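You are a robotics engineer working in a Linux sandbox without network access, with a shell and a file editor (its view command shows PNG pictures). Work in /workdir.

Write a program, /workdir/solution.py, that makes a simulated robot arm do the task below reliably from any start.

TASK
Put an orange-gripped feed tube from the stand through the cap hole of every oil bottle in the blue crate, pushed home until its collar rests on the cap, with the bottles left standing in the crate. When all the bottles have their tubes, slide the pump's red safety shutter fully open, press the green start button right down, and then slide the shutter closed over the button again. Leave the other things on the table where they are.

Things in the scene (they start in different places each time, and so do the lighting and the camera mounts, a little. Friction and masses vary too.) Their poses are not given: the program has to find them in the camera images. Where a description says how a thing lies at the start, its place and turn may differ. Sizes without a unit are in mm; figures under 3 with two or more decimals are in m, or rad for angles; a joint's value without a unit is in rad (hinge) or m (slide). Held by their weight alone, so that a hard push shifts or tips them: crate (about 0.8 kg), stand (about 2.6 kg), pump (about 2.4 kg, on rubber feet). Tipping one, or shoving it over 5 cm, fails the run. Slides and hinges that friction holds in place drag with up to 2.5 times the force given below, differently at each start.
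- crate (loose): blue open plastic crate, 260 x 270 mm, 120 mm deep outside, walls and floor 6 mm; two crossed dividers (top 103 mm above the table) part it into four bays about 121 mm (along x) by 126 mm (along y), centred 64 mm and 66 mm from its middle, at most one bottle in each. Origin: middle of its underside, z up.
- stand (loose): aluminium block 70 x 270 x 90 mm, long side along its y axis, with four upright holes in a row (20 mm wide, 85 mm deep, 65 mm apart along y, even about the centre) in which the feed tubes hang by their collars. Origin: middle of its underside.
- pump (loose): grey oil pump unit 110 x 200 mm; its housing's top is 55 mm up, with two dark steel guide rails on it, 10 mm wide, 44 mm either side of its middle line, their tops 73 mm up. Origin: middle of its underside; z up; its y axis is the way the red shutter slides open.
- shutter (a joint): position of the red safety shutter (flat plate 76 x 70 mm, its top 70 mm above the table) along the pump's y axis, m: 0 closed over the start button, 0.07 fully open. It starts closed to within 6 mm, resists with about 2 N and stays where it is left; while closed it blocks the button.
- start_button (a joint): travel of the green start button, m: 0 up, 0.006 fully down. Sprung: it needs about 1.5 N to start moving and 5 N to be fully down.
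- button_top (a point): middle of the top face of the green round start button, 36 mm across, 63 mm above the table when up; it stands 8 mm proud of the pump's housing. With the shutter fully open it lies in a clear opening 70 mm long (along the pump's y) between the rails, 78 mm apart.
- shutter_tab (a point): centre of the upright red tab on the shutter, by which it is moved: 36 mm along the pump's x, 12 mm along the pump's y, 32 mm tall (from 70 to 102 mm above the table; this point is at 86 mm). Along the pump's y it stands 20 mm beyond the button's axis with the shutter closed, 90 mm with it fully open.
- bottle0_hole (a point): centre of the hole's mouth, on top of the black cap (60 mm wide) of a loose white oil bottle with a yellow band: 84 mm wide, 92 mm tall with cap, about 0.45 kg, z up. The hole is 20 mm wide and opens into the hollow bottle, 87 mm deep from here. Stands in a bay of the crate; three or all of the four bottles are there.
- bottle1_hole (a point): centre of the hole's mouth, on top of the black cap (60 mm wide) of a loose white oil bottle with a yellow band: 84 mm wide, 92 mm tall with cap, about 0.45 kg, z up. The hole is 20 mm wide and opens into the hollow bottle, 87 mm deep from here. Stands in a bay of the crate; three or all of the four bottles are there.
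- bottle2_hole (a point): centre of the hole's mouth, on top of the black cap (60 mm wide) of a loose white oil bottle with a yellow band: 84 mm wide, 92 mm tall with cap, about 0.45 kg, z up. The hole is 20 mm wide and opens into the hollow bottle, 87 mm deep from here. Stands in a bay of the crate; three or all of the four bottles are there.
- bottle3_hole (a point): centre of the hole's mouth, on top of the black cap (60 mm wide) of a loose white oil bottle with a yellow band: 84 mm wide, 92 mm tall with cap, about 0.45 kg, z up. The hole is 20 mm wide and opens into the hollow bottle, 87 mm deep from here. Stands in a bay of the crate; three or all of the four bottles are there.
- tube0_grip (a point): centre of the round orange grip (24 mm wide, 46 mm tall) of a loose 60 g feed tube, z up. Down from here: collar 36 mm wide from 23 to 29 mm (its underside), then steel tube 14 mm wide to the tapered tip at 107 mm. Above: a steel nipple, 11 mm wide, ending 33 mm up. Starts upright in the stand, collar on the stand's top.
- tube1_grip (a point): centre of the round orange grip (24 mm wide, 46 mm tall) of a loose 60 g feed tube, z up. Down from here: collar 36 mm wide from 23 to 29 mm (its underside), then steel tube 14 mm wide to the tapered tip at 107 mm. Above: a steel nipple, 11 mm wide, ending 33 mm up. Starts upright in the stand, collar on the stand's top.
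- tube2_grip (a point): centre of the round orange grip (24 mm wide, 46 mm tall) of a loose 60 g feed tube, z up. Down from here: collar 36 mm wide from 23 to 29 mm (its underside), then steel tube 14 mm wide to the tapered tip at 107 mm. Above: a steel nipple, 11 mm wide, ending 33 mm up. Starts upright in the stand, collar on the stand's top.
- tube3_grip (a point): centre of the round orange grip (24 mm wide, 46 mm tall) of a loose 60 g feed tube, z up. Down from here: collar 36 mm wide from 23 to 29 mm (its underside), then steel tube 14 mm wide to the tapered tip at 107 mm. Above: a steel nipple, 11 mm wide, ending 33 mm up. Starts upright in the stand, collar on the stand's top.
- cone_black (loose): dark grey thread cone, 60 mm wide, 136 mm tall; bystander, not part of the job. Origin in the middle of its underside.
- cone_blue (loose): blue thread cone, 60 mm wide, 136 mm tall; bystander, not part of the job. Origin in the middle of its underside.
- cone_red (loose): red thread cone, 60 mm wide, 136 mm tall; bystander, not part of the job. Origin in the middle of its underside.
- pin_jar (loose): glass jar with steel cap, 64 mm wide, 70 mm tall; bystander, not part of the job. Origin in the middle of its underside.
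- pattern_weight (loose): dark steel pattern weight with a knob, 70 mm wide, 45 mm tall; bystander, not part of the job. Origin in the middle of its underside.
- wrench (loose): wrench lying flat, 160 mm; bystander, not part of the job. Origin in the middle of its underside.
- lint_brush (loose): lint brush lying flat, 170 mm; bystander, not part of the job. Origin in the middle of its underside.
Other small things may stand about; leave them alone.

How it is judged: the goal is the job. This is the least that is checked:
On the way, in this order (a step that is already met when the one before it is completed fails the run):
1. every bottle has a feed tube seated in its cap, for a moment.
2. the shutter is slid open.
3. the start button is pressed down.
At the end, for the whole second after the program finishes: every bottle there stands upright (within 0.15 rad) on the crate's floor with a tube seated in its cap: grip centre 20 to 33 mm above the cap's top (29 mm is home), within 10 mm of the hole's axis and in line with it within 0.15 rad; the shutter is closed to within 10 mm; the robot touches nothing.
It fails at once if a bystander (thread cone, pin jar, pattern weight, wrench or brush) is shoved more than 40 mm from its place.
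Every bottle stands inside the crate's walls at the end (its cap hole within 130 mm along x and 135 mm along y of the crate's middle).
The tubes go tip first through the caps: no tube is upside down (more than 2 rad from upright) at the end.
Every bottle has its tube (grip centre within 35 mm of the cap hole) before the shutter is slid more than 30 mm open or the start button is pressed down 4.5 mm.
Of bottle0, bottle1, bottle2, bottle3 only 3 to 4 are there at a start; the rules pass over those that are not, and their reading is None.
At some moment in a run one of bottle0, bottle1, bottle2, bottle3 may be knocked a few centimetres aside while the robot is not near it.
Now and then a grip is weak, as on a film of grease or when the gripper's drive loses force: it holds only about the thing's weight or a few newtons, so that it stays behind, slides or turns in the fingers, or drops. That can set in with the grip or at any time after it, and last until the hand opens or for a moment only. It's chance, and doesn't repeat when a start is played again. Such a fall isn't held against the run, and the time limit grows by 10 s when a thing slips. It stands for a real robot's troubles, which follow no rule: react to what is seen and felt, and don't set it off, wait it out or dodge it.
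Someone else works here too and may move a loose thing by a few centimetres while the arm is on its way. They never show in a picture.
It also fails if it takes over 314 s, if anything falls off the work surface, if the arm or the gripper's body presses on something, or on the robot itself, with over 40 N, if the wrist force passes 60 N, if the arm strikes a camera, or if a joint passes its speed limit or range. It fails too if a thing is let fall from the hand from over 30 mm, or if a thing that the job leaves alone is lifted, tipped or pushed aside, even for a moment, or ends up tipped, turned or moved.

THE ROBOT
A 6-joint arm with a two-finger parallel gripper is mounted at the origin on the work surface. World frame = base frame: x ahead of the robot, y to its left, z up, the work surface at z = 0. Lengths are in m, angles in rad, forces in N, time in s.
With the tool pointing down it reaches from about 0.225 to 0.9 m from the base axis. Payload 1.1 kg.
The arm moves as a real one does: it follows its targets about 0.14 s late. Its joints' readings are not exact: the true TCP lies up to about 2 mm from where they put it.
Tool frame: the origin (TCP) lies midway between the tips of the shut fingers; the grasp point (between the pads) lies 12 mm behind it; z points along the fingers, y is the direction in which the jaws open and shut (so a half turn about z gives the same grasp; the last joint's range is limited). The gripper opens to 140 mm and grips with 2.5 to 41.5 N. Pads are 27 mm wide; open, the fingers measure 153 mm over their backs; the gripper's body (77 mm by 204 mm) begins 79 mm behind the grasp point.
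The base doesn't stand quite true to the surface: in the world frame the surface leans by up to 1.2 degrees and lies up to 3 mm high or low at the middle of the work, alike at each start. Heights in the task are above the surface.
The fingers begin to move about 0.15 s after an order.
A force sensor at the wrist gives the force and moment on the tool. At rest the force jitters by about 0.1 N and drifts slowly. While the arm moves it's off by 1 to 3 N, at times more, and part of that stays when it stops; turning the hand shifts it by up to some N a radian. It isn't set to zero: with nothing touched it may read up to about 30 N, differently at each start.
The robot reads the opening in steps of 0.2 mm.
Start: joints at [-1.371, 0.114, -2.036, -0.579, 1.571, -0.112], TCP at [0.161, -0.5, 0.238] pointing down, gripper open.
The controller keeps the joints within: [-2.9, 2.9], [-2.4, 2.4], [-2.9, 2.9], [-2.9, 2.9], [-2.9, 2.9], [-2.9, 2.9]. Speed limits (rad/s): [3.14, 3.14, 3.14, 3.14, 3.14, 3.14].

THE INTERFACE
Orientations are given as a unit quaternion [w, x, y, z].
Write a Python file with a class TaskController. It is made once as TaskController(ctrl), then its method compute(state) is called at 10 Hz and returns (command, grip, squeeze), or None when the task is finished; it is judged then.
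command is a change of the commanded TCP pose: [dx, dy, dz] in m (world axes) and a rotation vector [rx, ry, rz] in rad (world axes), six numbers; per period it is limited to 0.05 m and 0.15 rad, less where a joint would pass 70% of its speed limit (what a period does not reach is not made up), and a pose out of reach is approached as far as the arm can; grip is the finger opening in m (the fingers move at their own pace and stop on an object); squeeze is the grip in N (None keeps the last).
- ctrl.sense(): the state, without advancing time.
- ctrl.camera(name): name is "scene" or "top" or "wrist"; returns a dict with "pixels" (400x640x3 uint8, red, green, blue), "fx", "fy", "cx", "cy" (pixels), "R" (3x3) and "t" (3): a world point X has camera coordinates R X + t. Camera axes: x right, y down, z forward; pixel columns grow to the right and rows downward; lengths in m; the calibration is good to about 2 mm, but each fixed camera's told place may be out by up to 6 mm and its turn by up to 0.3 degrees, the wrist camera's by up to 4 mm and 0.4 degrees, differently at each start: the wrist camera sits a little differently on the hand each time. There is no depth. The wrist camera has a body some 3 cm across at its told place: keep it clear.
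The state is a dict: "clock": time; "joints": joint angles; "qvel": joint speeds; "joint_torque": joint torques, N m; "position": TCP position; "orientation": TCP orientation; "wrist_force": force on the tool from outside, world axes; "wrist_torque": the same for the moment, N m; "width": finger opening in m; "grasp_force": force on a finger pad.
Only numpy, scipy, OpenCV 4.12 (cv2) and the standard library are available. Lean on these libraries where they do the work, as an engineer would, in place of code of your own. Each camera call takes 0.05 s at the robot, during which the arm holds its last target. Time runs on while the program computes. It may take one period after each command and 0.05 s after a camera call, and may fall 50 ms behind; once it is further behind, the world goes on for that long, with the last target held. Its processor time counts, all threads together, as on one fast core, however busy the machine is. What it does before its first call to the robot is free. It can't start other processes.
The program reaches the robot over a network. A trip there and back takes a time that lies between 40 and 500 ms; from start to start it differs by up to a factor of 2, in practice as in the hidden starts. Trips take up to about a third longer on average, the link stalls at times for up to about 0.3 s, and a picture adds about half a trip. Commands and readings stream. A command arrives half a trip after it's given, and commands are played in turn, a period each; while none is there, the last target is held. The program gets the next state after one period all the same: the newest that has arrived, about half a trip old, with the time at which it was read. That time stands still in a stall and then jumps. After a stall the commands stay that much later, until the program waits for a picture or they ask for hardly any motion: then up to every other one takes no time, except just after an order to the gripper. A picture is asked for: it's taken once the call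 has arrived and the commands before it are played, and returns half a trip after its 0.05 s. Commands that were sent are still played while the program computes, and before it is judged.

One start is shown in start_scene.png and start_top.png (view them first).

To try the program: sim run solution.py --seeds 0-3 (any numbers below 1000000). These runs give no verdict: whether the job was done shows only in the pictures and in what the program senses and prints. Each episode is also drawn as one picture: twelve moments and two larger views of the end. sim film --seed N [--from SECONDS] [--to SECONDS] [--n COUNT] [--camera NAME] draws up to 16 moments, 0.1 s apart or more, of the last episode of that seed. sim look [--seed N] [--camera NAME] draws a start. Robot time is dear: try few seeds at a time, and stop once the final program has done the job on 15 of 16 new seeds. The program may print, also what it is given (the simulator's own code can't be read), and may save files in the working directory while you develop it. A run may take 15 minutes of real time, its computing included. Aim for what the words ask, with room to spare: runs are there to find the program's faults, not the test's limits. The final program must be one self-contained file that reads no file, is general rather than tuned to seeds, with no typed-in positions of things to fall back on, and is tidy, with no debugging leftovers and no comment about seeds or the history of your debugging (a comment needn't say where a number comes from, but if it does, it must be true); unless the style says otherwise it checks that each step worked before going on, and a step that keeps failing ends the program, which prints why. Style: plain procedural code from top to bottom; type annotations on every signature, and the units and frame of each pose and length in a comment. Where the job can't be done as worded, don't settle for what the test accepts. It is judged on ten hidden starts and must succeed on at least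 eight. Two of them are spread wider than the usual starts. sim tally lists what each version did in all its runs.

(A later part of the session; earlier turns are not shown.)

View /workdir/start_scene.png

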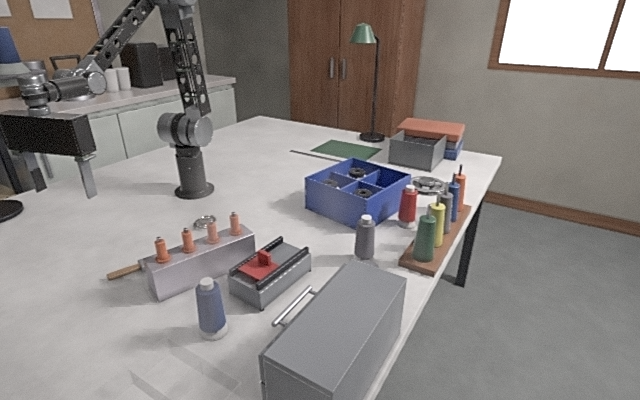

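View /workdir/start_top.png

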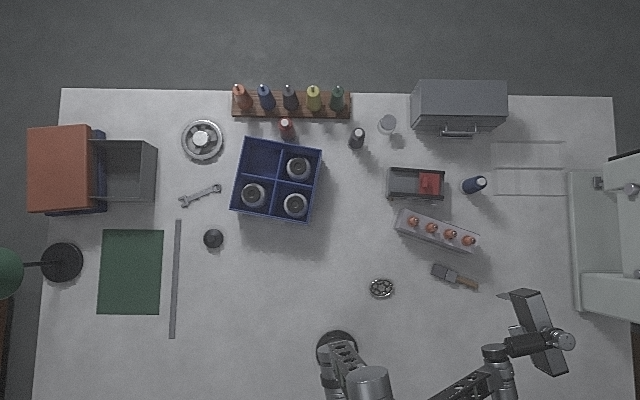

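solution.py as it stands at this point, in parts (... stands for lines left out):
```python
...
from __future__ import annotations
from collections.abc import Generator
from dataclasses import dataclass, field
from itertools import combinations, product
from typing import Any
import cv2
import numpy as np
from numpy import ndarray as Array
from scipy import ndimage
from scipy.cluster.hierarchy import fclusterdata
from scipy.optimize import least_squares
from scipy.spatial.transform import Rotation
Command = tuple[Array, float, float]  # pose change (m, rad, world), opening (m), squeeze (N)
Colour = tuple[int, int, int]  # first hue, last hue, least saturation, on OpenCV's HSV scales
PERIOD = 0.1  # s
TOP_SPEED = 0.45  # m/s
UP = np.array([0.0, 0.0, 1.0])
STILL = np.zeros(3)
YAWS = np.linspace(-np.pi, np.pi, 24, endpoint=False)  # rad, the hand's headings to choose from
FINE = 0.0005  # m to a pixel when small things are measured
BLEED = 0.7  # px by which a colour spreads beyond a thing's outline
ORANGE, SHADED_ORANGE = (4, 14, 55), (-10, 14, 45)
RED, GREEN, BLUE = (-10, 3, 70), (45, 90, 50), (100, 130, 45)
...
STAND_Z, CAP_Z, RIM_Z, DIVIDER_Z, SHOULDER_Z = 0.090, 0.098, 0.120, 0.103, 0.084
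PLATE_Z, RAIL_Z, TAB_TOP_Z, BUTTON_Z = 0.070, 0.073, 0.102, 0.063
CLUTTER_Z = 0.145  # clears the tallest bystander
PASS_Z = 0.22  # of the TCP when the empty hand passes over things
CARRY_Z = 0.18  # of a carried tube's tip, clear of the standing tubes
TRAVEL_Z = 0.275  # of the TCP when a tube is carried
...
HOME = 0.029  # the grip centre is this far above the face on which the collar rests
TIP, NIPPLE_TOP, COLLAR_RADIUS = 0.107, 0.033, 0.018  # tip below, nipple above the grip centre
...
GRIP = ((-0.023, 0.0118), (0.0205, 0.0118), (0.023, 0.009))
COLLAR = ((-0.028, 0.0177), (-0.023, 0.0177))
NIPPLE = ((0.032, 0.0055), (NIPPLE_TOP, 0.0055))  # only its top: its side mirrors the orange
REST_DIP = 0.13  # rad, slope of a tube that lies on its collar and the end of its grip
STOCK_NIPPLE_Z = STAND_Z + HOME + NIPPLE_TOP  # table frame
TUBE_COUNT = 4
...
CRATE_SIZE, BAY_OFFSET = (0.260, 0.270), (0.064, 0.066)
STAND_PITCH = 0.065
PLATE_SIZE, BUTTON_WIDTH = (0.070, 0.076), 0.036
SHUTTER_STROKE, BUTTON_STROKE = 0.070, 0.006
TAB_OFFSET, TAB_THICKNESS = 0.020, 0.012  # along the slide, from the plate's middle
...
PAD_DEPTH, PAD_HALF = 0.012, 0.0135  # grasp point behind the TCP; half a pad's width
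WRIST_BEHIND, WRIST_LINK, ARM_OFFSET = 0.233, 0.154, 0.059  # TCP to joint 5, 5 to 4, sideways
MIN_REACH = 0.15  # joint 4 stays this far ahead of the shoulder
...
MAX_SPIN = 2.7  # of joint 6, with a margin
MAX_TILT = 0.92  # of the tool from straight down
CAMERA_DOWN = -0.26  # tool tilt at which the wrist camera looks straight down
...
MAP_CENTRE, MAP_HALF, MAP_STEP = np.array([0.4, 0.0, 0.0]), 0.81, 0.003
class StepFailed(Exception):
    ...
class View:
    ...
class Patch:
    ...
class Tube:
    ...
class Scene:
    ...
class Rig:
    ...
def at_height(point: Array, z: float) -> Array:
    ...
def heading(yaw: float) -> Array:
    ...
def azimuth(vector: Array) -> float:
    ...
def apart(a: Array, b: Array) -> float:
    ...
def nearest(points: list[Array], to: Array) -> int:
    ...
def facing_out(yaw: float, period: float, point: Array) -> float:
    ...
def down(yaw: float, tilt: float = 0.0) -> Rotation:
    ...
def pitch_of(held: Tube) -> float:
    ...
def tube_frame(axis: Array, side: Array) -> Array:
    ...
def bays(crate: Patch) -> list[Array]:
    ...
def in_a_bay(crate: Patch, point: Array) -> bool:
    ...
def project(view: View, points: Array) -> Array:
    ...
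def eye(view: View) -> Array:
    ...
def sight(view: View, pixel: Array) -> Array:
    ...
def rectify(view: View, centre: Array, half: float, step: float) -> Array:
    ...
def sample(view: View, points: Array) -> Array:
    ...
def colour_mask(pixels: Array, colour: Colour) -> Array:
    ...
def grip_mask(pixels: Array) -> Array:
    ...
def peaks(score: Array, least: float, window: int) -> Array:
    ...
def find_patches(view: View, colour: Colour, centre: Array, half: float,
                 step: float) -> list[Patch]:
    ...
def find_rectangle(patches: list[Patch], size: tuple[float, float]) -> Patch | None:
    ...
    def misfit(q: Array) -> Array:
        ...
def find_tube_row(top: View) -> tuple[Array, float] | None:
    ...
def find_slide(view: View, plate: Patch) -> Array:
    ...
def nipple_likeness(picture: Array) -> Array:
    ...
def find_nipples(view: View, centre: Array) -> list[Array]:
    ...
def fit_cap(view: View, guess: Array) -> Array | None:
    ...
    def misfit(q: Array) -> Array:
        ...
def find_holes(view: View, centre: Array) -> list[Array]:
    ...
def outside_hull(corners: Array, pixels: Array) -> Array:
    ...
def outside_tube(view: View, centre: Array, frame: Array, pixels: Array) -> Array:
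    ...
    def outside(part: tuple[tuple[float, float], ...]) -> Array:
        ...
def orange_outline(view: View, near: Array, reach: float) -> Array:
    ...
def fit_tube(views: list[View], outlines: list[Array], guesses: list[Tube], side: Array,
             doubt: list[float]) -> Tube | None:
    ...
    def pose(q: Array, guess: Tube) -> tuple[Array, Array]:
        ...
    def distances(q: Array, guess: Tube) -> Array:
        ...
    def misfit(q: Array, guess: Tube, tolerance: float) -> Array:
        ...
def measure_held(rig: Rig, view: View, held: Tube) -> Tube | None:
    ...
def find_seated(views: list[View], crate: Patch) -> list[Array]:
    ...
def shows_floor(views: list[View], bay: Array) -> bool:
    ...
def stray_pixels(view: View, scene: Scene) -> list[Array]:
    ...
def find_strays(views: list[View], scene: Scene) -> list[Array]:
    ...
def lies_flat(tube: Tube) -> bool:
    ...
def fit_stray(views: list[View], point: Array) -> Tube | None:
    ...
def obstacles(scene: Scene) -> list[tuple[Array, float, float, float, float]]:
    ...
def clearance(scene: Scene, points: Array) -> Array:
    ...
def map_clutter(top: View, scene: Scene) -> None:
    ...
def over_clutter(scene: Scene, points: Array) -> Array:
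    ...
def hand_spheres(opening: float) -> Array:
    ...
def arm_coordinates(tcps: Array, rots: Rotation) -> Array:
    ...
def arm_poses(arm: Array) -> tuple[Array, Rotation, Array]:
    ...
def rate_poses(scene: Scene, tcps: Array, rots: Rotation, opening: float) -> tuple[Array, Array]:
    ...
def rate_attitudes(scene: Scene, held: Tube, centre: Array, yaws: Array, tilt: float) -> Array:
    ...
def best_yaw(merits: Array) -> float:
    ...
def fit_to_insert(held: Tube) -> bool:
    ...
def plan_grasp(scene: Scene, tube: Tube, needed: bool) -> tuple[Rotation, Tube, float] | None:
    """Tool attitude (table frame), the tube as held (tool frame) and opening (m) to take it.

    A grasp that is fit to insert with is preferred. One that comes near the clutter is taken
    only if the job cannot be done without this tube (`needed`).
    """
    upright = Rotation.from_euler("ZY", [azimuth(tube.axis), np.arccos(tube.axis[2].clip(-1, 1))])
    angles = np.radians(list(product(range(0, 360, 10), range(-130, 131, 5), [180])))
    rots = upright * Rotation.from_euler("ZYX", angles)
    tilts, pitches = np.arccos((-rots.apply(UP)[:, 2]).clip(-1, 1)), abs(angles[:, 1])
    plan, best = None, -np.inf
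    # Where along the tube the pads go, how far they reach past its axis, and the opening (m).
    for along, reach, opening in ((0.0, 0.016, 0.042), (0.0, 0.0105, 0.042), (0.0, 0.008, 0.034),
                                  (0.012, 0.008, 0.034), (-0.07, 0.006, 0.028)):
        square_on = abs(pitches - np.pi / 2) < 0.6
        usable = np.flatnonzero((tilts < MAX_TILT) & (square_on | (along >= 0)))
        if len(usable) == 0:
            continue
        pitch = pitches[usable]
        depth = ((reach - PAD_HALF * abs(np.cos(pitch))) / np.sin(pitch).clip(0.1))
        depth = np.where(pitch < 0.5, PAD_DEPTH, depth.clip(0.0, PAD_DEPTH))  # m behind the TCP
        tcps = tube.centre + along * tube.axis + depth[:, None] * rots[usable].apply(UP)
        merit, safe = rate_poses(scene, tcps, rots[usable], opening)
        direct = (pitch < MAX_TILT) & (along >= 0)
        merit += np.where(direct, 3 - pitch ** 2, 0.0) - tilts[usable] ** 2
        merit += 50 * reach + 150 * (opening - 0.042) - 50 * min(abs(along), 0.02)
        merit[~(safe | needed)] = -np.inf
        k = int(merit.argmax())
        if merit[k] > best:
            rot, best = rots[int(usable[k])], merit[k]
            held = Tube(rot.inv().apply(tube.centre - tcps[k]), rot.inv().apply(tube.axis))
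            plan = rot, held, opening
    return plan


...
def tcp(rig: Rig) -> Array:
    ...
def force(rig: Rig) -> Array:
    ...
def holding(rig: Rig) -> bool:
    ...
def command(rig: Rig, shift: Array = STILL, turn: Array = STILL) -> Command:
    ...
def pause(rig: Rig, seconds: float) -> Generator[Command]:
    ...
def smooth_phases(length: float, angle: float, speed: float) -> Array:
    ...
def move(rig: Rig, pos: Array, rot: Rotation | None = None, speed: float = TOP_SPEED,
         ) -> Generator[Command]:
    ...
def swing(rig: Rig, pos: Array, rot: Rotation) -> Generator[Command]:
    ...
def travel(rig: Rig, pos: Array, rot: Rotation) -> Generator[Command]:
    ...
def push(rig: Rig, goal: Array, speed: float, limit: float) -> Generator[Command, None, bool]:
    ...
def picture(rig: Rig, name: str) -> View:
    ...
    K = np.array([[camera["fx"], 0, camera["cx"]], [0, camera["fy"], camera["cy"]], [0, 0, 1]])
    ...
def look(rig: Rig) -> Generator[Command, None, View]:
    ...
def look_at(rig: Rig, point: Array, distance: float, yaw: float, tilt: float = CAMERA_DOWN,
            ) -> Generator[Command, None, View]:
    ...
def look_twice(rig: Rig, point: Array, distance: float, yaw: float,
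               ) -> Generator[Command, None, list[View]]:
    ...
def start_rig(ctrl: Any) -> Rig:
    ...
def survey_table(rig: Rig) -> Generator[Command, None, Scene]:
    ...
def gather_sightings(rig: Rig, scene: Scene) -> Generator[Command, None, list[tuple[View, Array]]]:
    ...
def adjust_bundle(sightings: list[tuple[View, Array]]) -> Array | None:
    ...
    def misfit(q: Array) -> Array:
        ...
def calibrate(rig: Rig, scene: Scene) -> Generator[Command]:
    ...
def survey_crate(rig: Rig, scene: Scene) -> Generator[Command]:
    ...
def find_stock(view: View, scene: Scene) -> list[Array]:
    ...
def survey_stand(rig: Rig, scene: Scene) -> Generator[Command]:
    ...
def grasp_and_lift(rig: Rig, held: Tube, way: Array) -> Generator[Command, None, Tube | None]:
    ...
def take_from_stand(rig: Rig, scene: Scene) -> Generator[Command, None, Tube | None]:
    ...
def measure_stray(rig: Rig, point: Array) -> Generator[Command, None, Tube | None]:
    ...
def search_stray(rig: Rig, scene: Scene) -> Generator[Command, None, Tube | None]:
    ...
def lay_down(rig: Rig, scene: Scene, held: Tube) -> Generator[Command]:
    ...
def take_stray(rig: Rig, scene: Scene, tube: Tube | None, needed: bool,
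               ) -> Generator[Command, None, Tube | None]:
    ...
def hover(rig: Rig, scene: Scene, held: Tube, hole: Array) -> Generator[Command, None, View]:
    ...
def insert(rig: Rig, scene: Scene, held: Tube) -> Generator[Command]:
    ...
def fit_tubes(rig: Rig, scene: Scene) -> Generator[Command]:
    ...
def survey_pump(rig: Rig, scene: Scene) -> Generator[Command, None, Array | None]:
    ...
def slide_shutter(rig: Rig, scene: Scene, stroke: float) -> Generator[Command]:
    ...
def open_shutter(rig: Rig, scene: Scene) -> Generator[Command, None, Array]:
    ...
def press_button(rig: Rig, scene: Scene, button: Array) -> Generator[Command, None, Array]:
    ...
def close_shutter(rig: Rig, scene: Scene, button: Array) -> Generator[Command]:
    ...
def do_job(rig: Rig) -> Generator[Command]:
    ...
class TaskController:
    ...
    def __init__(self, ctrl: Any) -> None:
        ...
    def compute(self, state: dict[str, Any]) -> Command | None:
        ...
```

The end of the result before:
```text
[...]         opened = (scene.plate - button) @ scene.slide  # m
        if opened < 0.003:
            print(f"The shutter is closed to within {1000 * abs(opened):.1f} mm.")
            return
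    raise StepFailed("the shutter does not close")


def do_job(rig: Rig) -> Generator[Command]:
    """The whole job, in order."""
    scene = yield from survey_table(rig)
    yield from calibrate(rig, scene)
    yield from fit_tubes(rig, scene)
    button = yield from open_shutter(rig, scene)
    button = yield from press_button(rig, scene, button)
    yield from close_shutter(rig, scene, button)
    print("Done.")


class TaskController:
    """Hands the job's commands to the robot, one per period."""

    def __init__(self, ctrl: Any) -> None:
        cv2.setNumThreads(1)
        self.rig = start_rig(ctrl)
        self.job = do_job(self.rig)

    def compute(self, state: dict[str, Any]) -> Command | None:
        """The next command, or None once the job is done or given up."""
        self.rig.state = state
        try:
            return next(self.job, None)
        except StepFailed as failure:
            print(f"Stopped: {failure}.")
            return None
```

```bash
cd /workdir && cp solution.py dev/before_opts.py && python3 - <<'E'
s=open('solution.py').read()
old="""                                  (0.012, 0.008, 0.034), (-0.07, 0.006, 0.028)):
"""
new="""                                  (0.012, 0.008, 0.034), (-0.07, 0.006, 0.028),
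                                  (-0.07, 0.005, 0.022)):
"""
assert old in s
open('solution.py','w').write(s.replace(old,new))
E
sed -n 333,398p solution.py; sed -n 954,986p solution.py; cat dev/inj.py; ls dev
```

```text
    for i, j in peaks(score * amid_orange, 0.6, 81):
        summit = cv2.getRectSubPix(score, (7, 7), (float(j), float(i))) - 0.7 * score[i, j]
        y, x = (np.array(ndimage.center_of_mass(summit.clip(0))) + [i - 3, j - 3]) * FINE - half
        nipples.append(centre + [x, y, 0.0])
    return nipples


def fit_cap(view: View, guess: Array) -> Array | None:
    """Middle (m, table frame) of the flat ring on top of an open cap near guess, if it is one."""
    face = np.array([0.028, 0.0125])  # m, radii of the flat ring between its chamfers
    spokes = np.array([heading(a) for a in np.linspace(0, 2 * np.pi, 90, endpoint=False)])
    radii = np.arange(0.005, 0.036, 0.00025)  # m
    colours = sample(view, guess + spokes[:, None] * radii[None, :, None])
    face_colour = np.median(colours[:, abs(radii - face.mean()) < 0.005], axis=(0, 1))
    off_face = abs(colours - face_colour).mean(axis=2) > 9
    middle = np.searchsorted(radii, face.mean())
    edges = np.array([radii[middle + off_face[:, middle:].argmax(axis=1)],
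                      radii[middle - off_face[:, middle::-1].argmax(axis=1)]])
    plausible = abs(edges - face[:, None]) < 0.004
    if plausible.sum(axis=1).min() < 20:
        return None

    def misfit(q: Array) -> Array:
        """Edge errors (m) for the shift q[:2] and the radii q[2:] (m, table frame)."""
        return (edges - q[2:, None] - spokes[:, :2] @ q[:2])[plausible]

    fit = least_squares(misfit, np.r_[0.0, 0.0, face], loss="cauchy", f_scale=0.0004)
    return guess + np.r_[fit.x[:2], 0.0] if (abs(fit.fun) < 0.0008).sum() > 55 else None


def find_holes(view: View, centre: Array) -> list[Array]:
    """Open cap holes near centre (m, table frame): two round edges with a plain ring between."""
    half, step = 0.17, 0.001  # m
    picture = rectify(view, at_height(centre, CAP_Z), half, step)
    grey = cv2.GaussianBlur(picture.astype(np.float32).mean(axis=2), (0, 0), 0.7)
    slope = (cv2.Sobel(grey, -1, 1, 0) + 1j * cv2.Sobel(grey, -1, 0, 1)) / 8
    edge = slope ** 2 / (abs(slope) ** 2 + 4)  # doubled angle: light-dark and dark-light alike
    y, x = np.mgrid[-34:35, -34:35] * step
    radius = np.hypot(x, y)
    rings = [np.exp(-((radius - r) / 0.0012) ** 2) for r in (0.029, 0.0115)]
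    radial = sum(ring / ring.sum() for ring in rings) / 2 * np.exp(2j * np.arctan2(y, x))
    plain = ((radius > 0.0145) & (radius < 0.026)).astype(float)
    score = (cv2.filter2D(edge.real, -1, radial.real) + cv2.filter2D(edge.imag, -1, radial.imag)
             - 0.7 * cv2.filter2D(abs(edge), -1, plain / plain.sum()))
    coloured = colour_mask(picture, ORANGE) | colour_mask(picture, BLUE)
    grey_only = cv2.blur(coloured.astype(np.float32), (31, 31)) < 0.25
    holes = [fit_cap(view, at_height(centre, CAP_Z) + [j * step - half, i * step - half, 0.0])
             for i, j in peaks(score * grey_only, 0.12, 61)]
    return [hole for hole in holes if hole is not None]


def outside_hull(corners: Array, pixels: Array) -> Array:
    """Signed distance (px, outside positive) of pixels from the convex hull of corners (px)."""
    hull = corners[cv2.convexHull(corners.astype(np.float32), returnPoints=False)[:, 0]]
    normals = (np.roll(hull, -1, axis=0) - hull)[:, ::-1] * [1, -1]
    normals /= np.linalg.norm(normals, axis=1, keepdims=True)
    return (pixels @ normals.T - (hull * normals).sum(axis=1)).max(axis=1)


def outside_tube(view: View, centre: Array, frame: Array, pixels: Array) -> Array:
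    """Signed distance (px) of pixels from the orange that a tube (m, table frame) would show."""
    angles = np.linspace(0, 2 * np.pi, 20, endpoint=False)
    circle = np.column_stack([np.cos(angles), np.sin(angles)]) @ frame[:, :2].T

    def outside(part: tuple[tuple[float, float], ...]) -> Array:
        """Signed distance (px) from the outline of one part (m)."""
    return [nipple - NIPPLE_TOP * UP for nipple in find_nipples(view, scene.stand)
            if not in_a_bay(scene.crate, nipple)]


def survey_stand(rig: Rig, scene: Scene) -> Generator[Command]:
    """Update the tubes in the stand, and by them the stand's pose."""
    scene.stand_yaw = facing_out(scene.stand_yaw, np.pi, scene.stand)
    view = yield from look_at(rig, scene.stand, 0.28, scene.stand_yaw)
    stock = find_stock(view, scene)
    if len(stock) == TUBE_COUNT:
        scene.stand = at_height(np.mean(stock, axis=0), STOCK_NIPPLE_Z)
    elif stock and len(stock) == len(scene.stock):
        scene.stand = scene.stand + np.mean(stock, axis=0) - np.mean(scene.stock, axis=0)
    scene.stock = stock


def grasp_and_lift(rig: Rig, held: Tube, way: Array) -> Generator[Command, None, Tube | None]:
    """Close on a tube expected as `held` (tool frame), draw it out along way (table), check it."""
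    rig.opening = 0.0
    yield from pause(rig, 0.7)
    yield from move(rig, rig.pos + 0.09 * way, speed=0.2)
    yield from move(rig, at_height(rig.pos, max(rig.pos[2], TRAVEL_Z)))
    view = yield from look(rig)
    held = measure_held(rig, view, held)
    if held is None:
        print("The tube did not stay in the fingers.")
        return None
    tip = rig.pos + rig.rot.apply(held.centre - TIP * held.axis)  # m, table frame
    if tip[2] < CARRY_Z - 0.005:  # it has slid down
        yield from move(rig, rig.pos + (CARRY_Z - tip[2]) * UP)
    return held



import random as _rn
_I={'n':0,'at':None,'open':0,'armed':False}
_tfs=take_from_stand
def take_from_stand(rig,scene):
    h=yield from _tfs(rig,scene)
    if h and _I['n']<NDROP: _I.update(armed=True,p0=rig.pos.copy(),at=_rn.uniform(*FRAC[_I["n"]])*apart(rig.pos,scene.crate.centre))
    return h
def inject(rig,st,c):
    if _I['armed'] and apart(rig.pos,_I['p0'])>_I['at']:
        _I.update(armed=False,open=3,n=_I['n']+1);print('  INJECT drop',st['clock'],rig.pos)
    if _I['open']>0:
        _I['open']-=1;return (c[0],0.04,c[2])
    return c
def open_shutter(rig,scene):
    raise StepFailed('dev: tubes only')
    yield
_hv=hover
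def hover(rig,scene,held,hole):
    v=yield from _hv(rig,scene,held,hole)
    if _I['armed']: _I['at']=-1
    return v
a1.py
a10.py
a11.py
a12.py
a13.py
a14.py
a15.py
a16.py
a2.py
a3.py
a4.py
a5.py
a6.py
a7.py
a8.py
a9.py
a9t.py
before_opts.py
d.py
inj.py
ld.py
mv.py
p0.py
p1.pkl
p1.py
rec.py
rec_14981.pkl
rec_159434.pkl
rec_159634.pkl
rec_164228.pkl
rec_168016.pkl
rec_180477.pkl
rec_181812.pkl
rec_185929.pkl
rec_186774.pkl
rec_191625.pkl
rec_191681.pkl
rec_192077.pkl
rec_192235.pkl
rec_199319.pkl
rec_204347.pkl
rec_209170.pkl
show.py
touch.py
v1.py
```

```bash
cd /workdir && awk 'length>100' solution.py; python3 -m pyflakes solution.py; sim run solution.py --seeds 200-203
```

```text
seed 200: ran (148.01 s, 0.57 s of it while the program computed)
  peaks (forces smoothed over 0.04 s; joint_speed as a share of its limit): {'wrist_N': 16.95, 'joint_speed': 0.38}
  printed:
    0 of 3 bottles have their tube.
    1 of 3 bottles have their tube.
    2 of 3 bottles have their tube.
    3 of 3 bottles have their tube.
    The shutter is 68.3 mm open.
    The button bottomed 8.4 mm down.
    The shutter is closed to within 1.9 mm.
    Done.
seed 201: ran (158.16 s, 0.97 s of it while the program computed)
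  peaks (forces smoothed over 0.04 s; joint_speed as a share of its limit): {'wrist_N': 24.81, 'joint_speed': 0.38}; upsets: ['bottle2 knocked at 9.7 s']
  printed:
    0 of 4 bottles have their tube.
    1 of 4 bottles have their tube.
    2 of 4 bottles have their tube.
    3 of 4 bottles have their tube.
    4 of 4 bottles have their tube.
    The shutter is 69.2 mm open.
    The button bottomed 6.1 mm down.
    The shutter is closed to within 0.6 mm.
    Done.
seed 202: stopped at 314.01 s: out of time (314.01 s, 8.6 s of it while the program computed)
  peaks (forces smoothed over 0.04 s; joint_speed as a share of its limit): {'wrist_N': 14.41, 'joint_speed': 0.57}; upsets: ['bottle1 knocked at 30.4 s']
  printed:
    0 of 3 bottles have their tube.
    1 of 3 bottles have their tube.
    2 of 3 bottles have their tube.
    2 of 3 bottles have their tube.
    2 of 3 bottles have their tube.
    No fallen tube is to be seen.
    2 of 3 bottles have their tube.
    2 of 3 bottles have their tube.
    2 of 3 bottles have their tube.
seed 203: ran (148.6 s, 0.57 s of it while the program computed)
  peaks (forces smoothed over 0.04 s; joint_speed as a share of its limit): {'wrist_N': 30.84, 'joint_speed': 0.38}; upsets: ['bottle3 knocked at 13.2 s']
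  printed:
    0 of 3 bottles have their tube.
    1 of 3 bottles have their tube.
    2 of 3 bottles have their tube.
    3 of 3 bottles have their tube.
    The shutter is 68.8 mm open.
    The button bottomed 6.7 mm down.
    The shutter is closed to within 1.4 mm.
    Done.
seed 200 drawn, picture: /workdir/pics/film_26_200.png
seed 201 drawn, picture: /workdir/pics/film_26_201.png
seed 202 drawn, picture: /workdir/pics/film_26_202.png
seed 203 drawn, picture: /workdir/pics/film_26_203.png
4 run
```

View /workdir/pics/film_26_202.png

```bash
cd /workdir && cat dev/rec.py dev/show.py dev/ld.py
```

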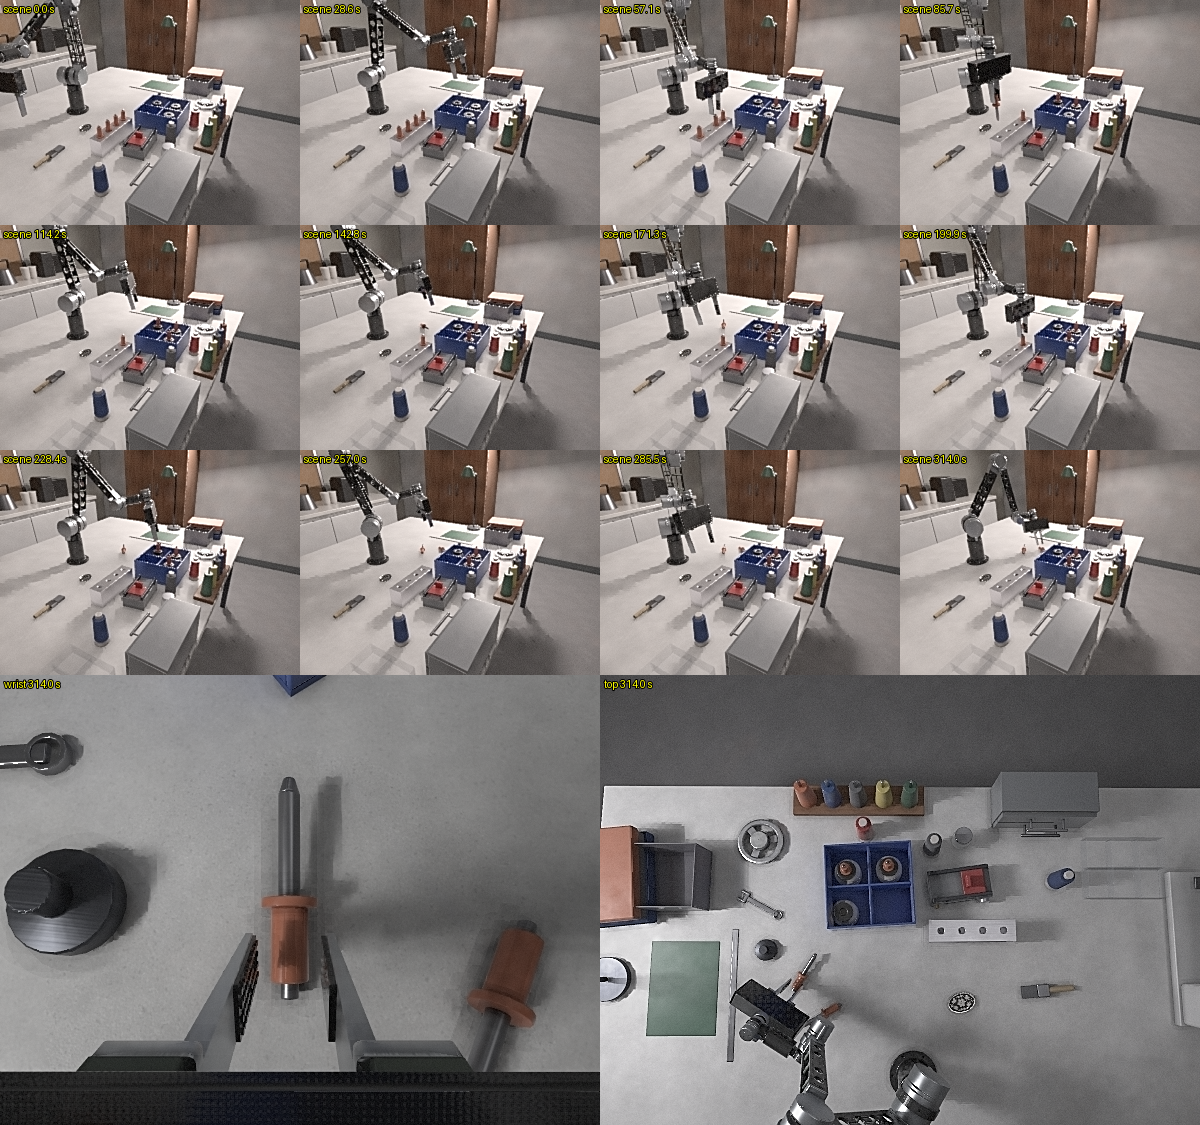

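```text

# ---- development recorder
import pickle as _pk, time as _tm, traceback as _tb, sys as _sys
np.set_printoptions(precision=4,suppress=True,linewidth=170)
_REC=[];_S=[];_G={}
def _wrapgen(name,show):
    f=globals()[name]
    def g(*a,**k):
        r=yield from f(*a,**k); show(r,a); return r
    globals()[name]=g
def _wrap(name,show):
    f=globals()[name]
    def g(*a,**k):
        t=_tm.process_time();r=f(*a,**k); show(r,a,_tm.process_time()-t); return r
    globals()[name]=g
def _t(): return round(_G['rig'].state['clock'],1)
def _onlook(v,a):
    r=a[0];fr=_sys._getframe(2);names=[]
    while fr and len(names)<2:
        if fr.f_code.co_name not in('g','look_at','look_twice'): names.append(fr.f_code.co_name)
        fr=fr.f_back
    _REC.append((names[0],_t(),dict(vars(v),tool_pos=r.pos.copy(),tool_rot=r.rot.as_matrix()),r.state['width']))
_wrapgen('look',_onlook)
_wrapgen('calibrate',lambda r,a:print('  cal',a[0].mount_fix*1000,a[0].table_rot.as_rotvec()*1000,a[0].table_pos*1000,_t()))
_wrapgen('survey_crate',lambda r,a:(_G.update(scene=a[1]),print('  crate',_t(),'holes',len(a[1].holes),'seated z',np.array([p[2] for p in a[1].seated]))))
_wrapgen('push',lambda r,a:print('  push',_t(),r,'err',(tcp(a[0])-a[1])*1000,a[2:]) if r or _G.get('v') else None)
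_wrap('measure_held',lambda r,a,t:print('  held',_t(),'w',a[0].state['width'],None if r is None else (r.centre*1000,round(pitch_of(r),3),'was',a[2].centre*1000,round(pitch_of(a[2]),3))) if r is not a[2] else None)
_wrap('fit_stray',lambda r,a,t:print('  stray',_t(),a[1],r,round(t,2)))
_wrap('plan_grasp',lambda r,a,t:(print('  plan',None if r is None else (r[0].apply(UP),r[1].centre,round(pitch_of(r[1]),2),r[2]),round(t,2))))
_wrap('picture',lambda r,a,t:_REC.append(('top',0,vars(r),0)) if a[1]=='top' else None)
_Base=TaskController
class TaskController(_Base):
    def compute(s,st):
        _G['rig']=s.rig;_S.append(st)
        try: c=_Base.compute(s,st)
        except Exception: print(_tb.format_exc());c=None
        if c is not None and 'inject' in globals(): c=inject(s.rig,st,c)
        if c is None or st['clock']>312:
            fn='/workdir/dev/rec_%d.pkl'%(_tm.time()*10%1000000);print(fn)
            _pk.dump(([(a,b,dict(v,pixels=cv2.imencode('.png',v['pixels'])[1]),w) for a,b,v,w in _REC[:150]],_S),open(fn,'wb'));return None
        return c
import sys,pickle,cv2,numpy as np
from ld import load;L,S=load(sys.argv[1])
idx=eval(sys.argv[2]) if len(sys.argv)>2 else []
print([(i,a,round(b,1)) for i,(a,b,v,w) in enumerate(L)])
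I=[]
for i in idx:
    im=L[i][2]['pixels'][...,::-1].copy();cv2.putText(im,f'{i} {L[i][0]} {L[i][1]:.1f}',(5,20),0,.7,(0,0,255),2);I.append(im)
while len(I)%3: I.append(I[0]*0)
if I: cv2.imwrite('/workdir/m.png',np.vstack([np.hstack(I[i:i+3]) for i in range(0,len(I),3)]))
import pickle,cv2
def load(f):
    L,S=pickle.load(open(f,'rb'))
    for l in L:
        if l[2]['pixels'].ndim<3: l[2]['pixels']=cv2.imdecode(l[2]['pixels'],1)
    return L,S
```

```bash
cd /workdir && cat solution.py dev/rec.py > dev/d.py && sed -i "s/st\['clock'\]>312/st['clock']>150/" dev/d.py && sim run dev/d.py --seeds 202
```

```text
seed 202: ran (138.07 s, 0.9 s of it while the program computed)
  peaks (forces smoothed over 0.04 s; joint_speed as a share of its limit): {'wrist_N': 21.74, 'joint_speed': 0.38}; upsets: ['bottle1 knocked at 30.4 s']
  printed:
      cal [-2.2987  1.5717  2.4616  1.298   1.9647 -1.166 ] [-2.2489  2.3966  0.    ] [-0.     -0.     -0.5261] 24.8
      crate 28.6 holes 3 seated z []
    0 of 3 bottles have their tube.
      push 46.1 True err [1.1236 0.7593 9.9909] (0.008, 3.0)
      crate 52.1 holes 2 seated z [0.1283]
    1 of 3 bottles have their tube.
      push 70.0 True err [1.4688 1.0755 8.7085] (0.008, 3.0)
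      crate 75.5 holes 1 seated z [0.1279 0.1295]
    2 of 3 bottles have their tube.
      push 93.4 True err [ 1.412   0.5287 10.2275] (0.008, 3.0)
      crate 99.3 holes 0 seated z [0.1275 0.128  0.128 ]
    3 of 3 bottles have their tube.
      push 109.6 True err [ 0.5176 -5.2275 -0.725 ] (0.006, 2.5)
    The shutter is 69.6 mm open.
      push 120.8 True err [-0.2149 -0.0499  7.7021] (0.005, 7.5)
    The button bottomed 5.4 mm down.
      push 133.1 True err [-0.4754  1.1747 -0.8264] (0.006, 2.5)
    The shutter is closed to within 1.1 mm.
    Done.
    /workdir/dev/rec_217279.pkl
seed 202 drawn, picture: /workdir/pics/film_27_202.png
1 run
```

```bash
cd /workdir && python3 -c "
import cv2,numpy as np
im=cv2.imread('pics/film_26_202.png')
T=[im[r*225:(r+1)*225,c*300:(c+1)*300][20:180,60:220] for r in range(3) for c in range(4)][3:11]
T=[cv2.resize(t,None,fx=2.6,fy=2.6,interpolation=cv2.INTER_CUBIC) for t in T]
cv2.imwrite('z.png',np.vstack([np.hstack(T[:4]),np.hstack(T[4:])]))"; cd dev; python3 show.py rec_217279.pkl "[]"
```

View /workdir/z.png

```text
[(0, 'top', 0), (1, 'gather_sightings', 3.1), (2, 'gather_sightings', 5.6), (3, 'gather_sightings', 7.7), (4, 'gather_sightings', 9.8), (5, 'gather_sightings', 12.4), (6, 'gather_sightings', 14.6), (7, 'gather_sightings', 17.1), (8, 'gather_sightings', 19.3), (9, 'gather_sightings', 21.6), (10, 'gather_sightings', 24.1), (11, 'calibrate', 24.8), (12, 'survey_crate', 27.0), (13, 'survey_crate', 28.6), (14, 'survey_stand', 30.7), (15, 'take_from_stand', 33.0), (16, 'grasp_and_lift', 38.7), (17, 'hover', 41.2), (18, 'insert', 46.9), (19, 'survey_crate', 50.5), (20, 'survey_crate', 52.1), (21, 'survey_stand', 54.3), (22, 'take_from_stand', 56.4), (23, 'grasp_and_lift', 62.2), (24, 'hover', 64.5), (25, 'insert', 70.8), (26, 'survey_crate', 73.9), (27, 'survey_crate', 75.5), (28, 'survey_stand', 77.8), (29, 'take_from_stand', 80.2), (30, 'grasp_and_lift', 85.9), (31, 'hover', 88.3), (32, 'insert', 94.1), (33, 'survey_crate',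 97.8), (34, 'survey_crate', 99.3), (35, 'survey_pump', 101.9), (36, 'slide_shutter', 104.3), (37, 'survey_pump', 112.9), (38, 'press_button', 116.4), (39, 'survey_pump', 124.4), (40, 'slide_shutter', 127.0), (41, 'survey_pump', 136.4)]
```

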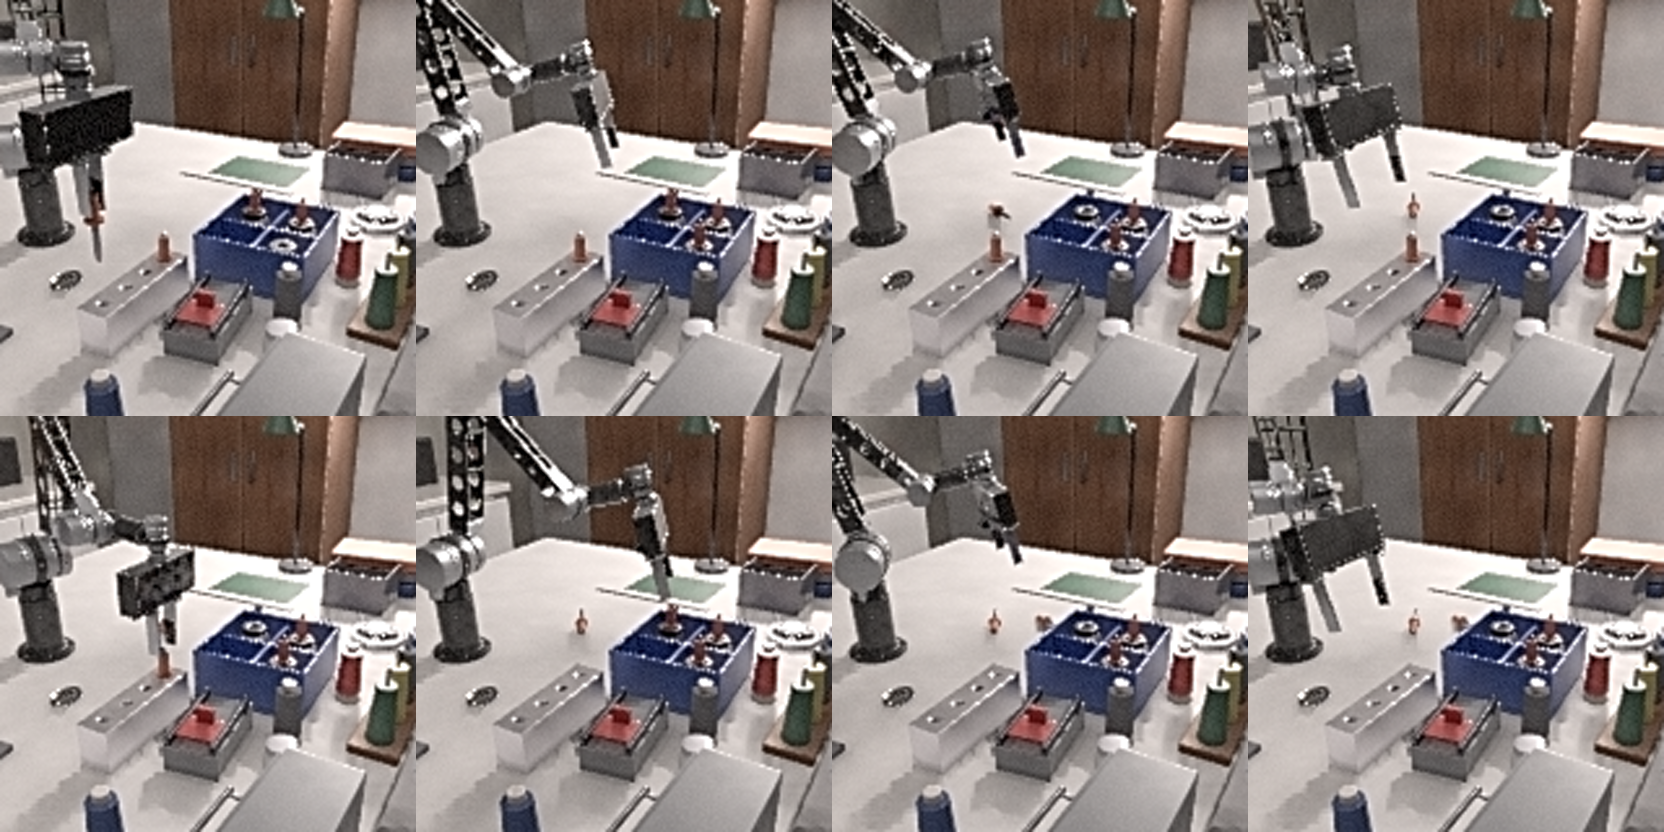

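```bash
cd /workdir/dev && python3 show.py rec_217279.pkl "[19,20,26,27,33,34]" >/dev/null; cat > a17.py <<'E'
import sys,glob;sys.path.insert(0,'..')
import numpy as np,cv2
import solution as s
from ld import load
np.set_printoptions(precision=4,suppress=True,linewidth=170)
def V(l): return s.View(l[2]['pixels'],l[2]['K'],l[2]['R'],l[2]['t'])
def pairs(f):
    L,S=load(f)
    top=V(L[0]);c0=s.find_rectangle(s.find_patches(top,s.BLUE,s.at_height(s.MAP_CENTRE,s.RIM_Z),s.MAP_HALF,s.MAP_STEP),s.CRATE_SIZE)
    i=0
    while i<len(L)-1:
        if L[i][0]=='survey_crate' and L[i+1][0]=='survey_crate':
            views=[V(L[i]),V(L[i+1])]
            cr=s.find_rectangle([p for v in views for p in s.find_patches(v,s.BLUE,c0.centre,.26,.001)],s.CRATE_SIZE)
            if cr: yield i,views,cr
            i+=2
        else: i+=1
if __name__=='__main__':
  for f in sys.argv[1:]:
    for i,views,crate in pairs(f):
        patches=s.find_patches(views[0],s.ORANGE,s.at_height(crate.centre,s.CAP_Z+s.HOME),.17,.001)
        for b,bay in enumerate(s.bays(crate)):
            near=[p for p in patches if s.apart(p.centre,bay)<.045]
            g=[s.Tube(p.centre,s.UP) for p in near if p.size[1]>.02]
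            if not near: continue
            o=[s.orange_outline(v,s.at_height(bay,s.CAP_Z+s.HOME),.06) for v in views]
            t=s.fit_tube(views,o,g,s.heading(0),[.01,.01,.01,.05,.05]) if g else None
            print(f[-12:],i,b,'sizes',np.array(sorted([p.size[1] for p in near])[-3:]),[len(x) for x in o],t and (round(t.centre[2]-.127,4),round(np.arccos(t.axis[2]),3),round(s.apart(t.centre,bay),3)))
E
python3 a17.py rec_217279.pkl
```

View /workdir/m.png

```text
c_217279.pkl 19 3 sizes [0.046] [143, 123] (np.float64(0.0013), np.float64(0.012), 0.013)
c_217279.pkl 26 1 sizes [0.0371] [96, 124] (np.float64(0.0009), np.float64(0.145), 0.021)
c_217279.pkl 26 3 sizes [0.046] [134, 122] (np.float64(0.0025), np.float64(0.011), 0.013)
c_217279.pkl 33 1 sizes [0.001  0.003  0.0371] [93, 123] (np.float64(0.0005), np.float64(0.144), 0.021)
c_217279.pkl 33 2 sizes [0.041] [123, 120] (np.float64(0.001), np.float64(0.006), 0.009)
c_217279.pkl 33 3 sizes [0.046] [140, 122] (np.float64(0.001), np.float64(0.011), 0.013)
```

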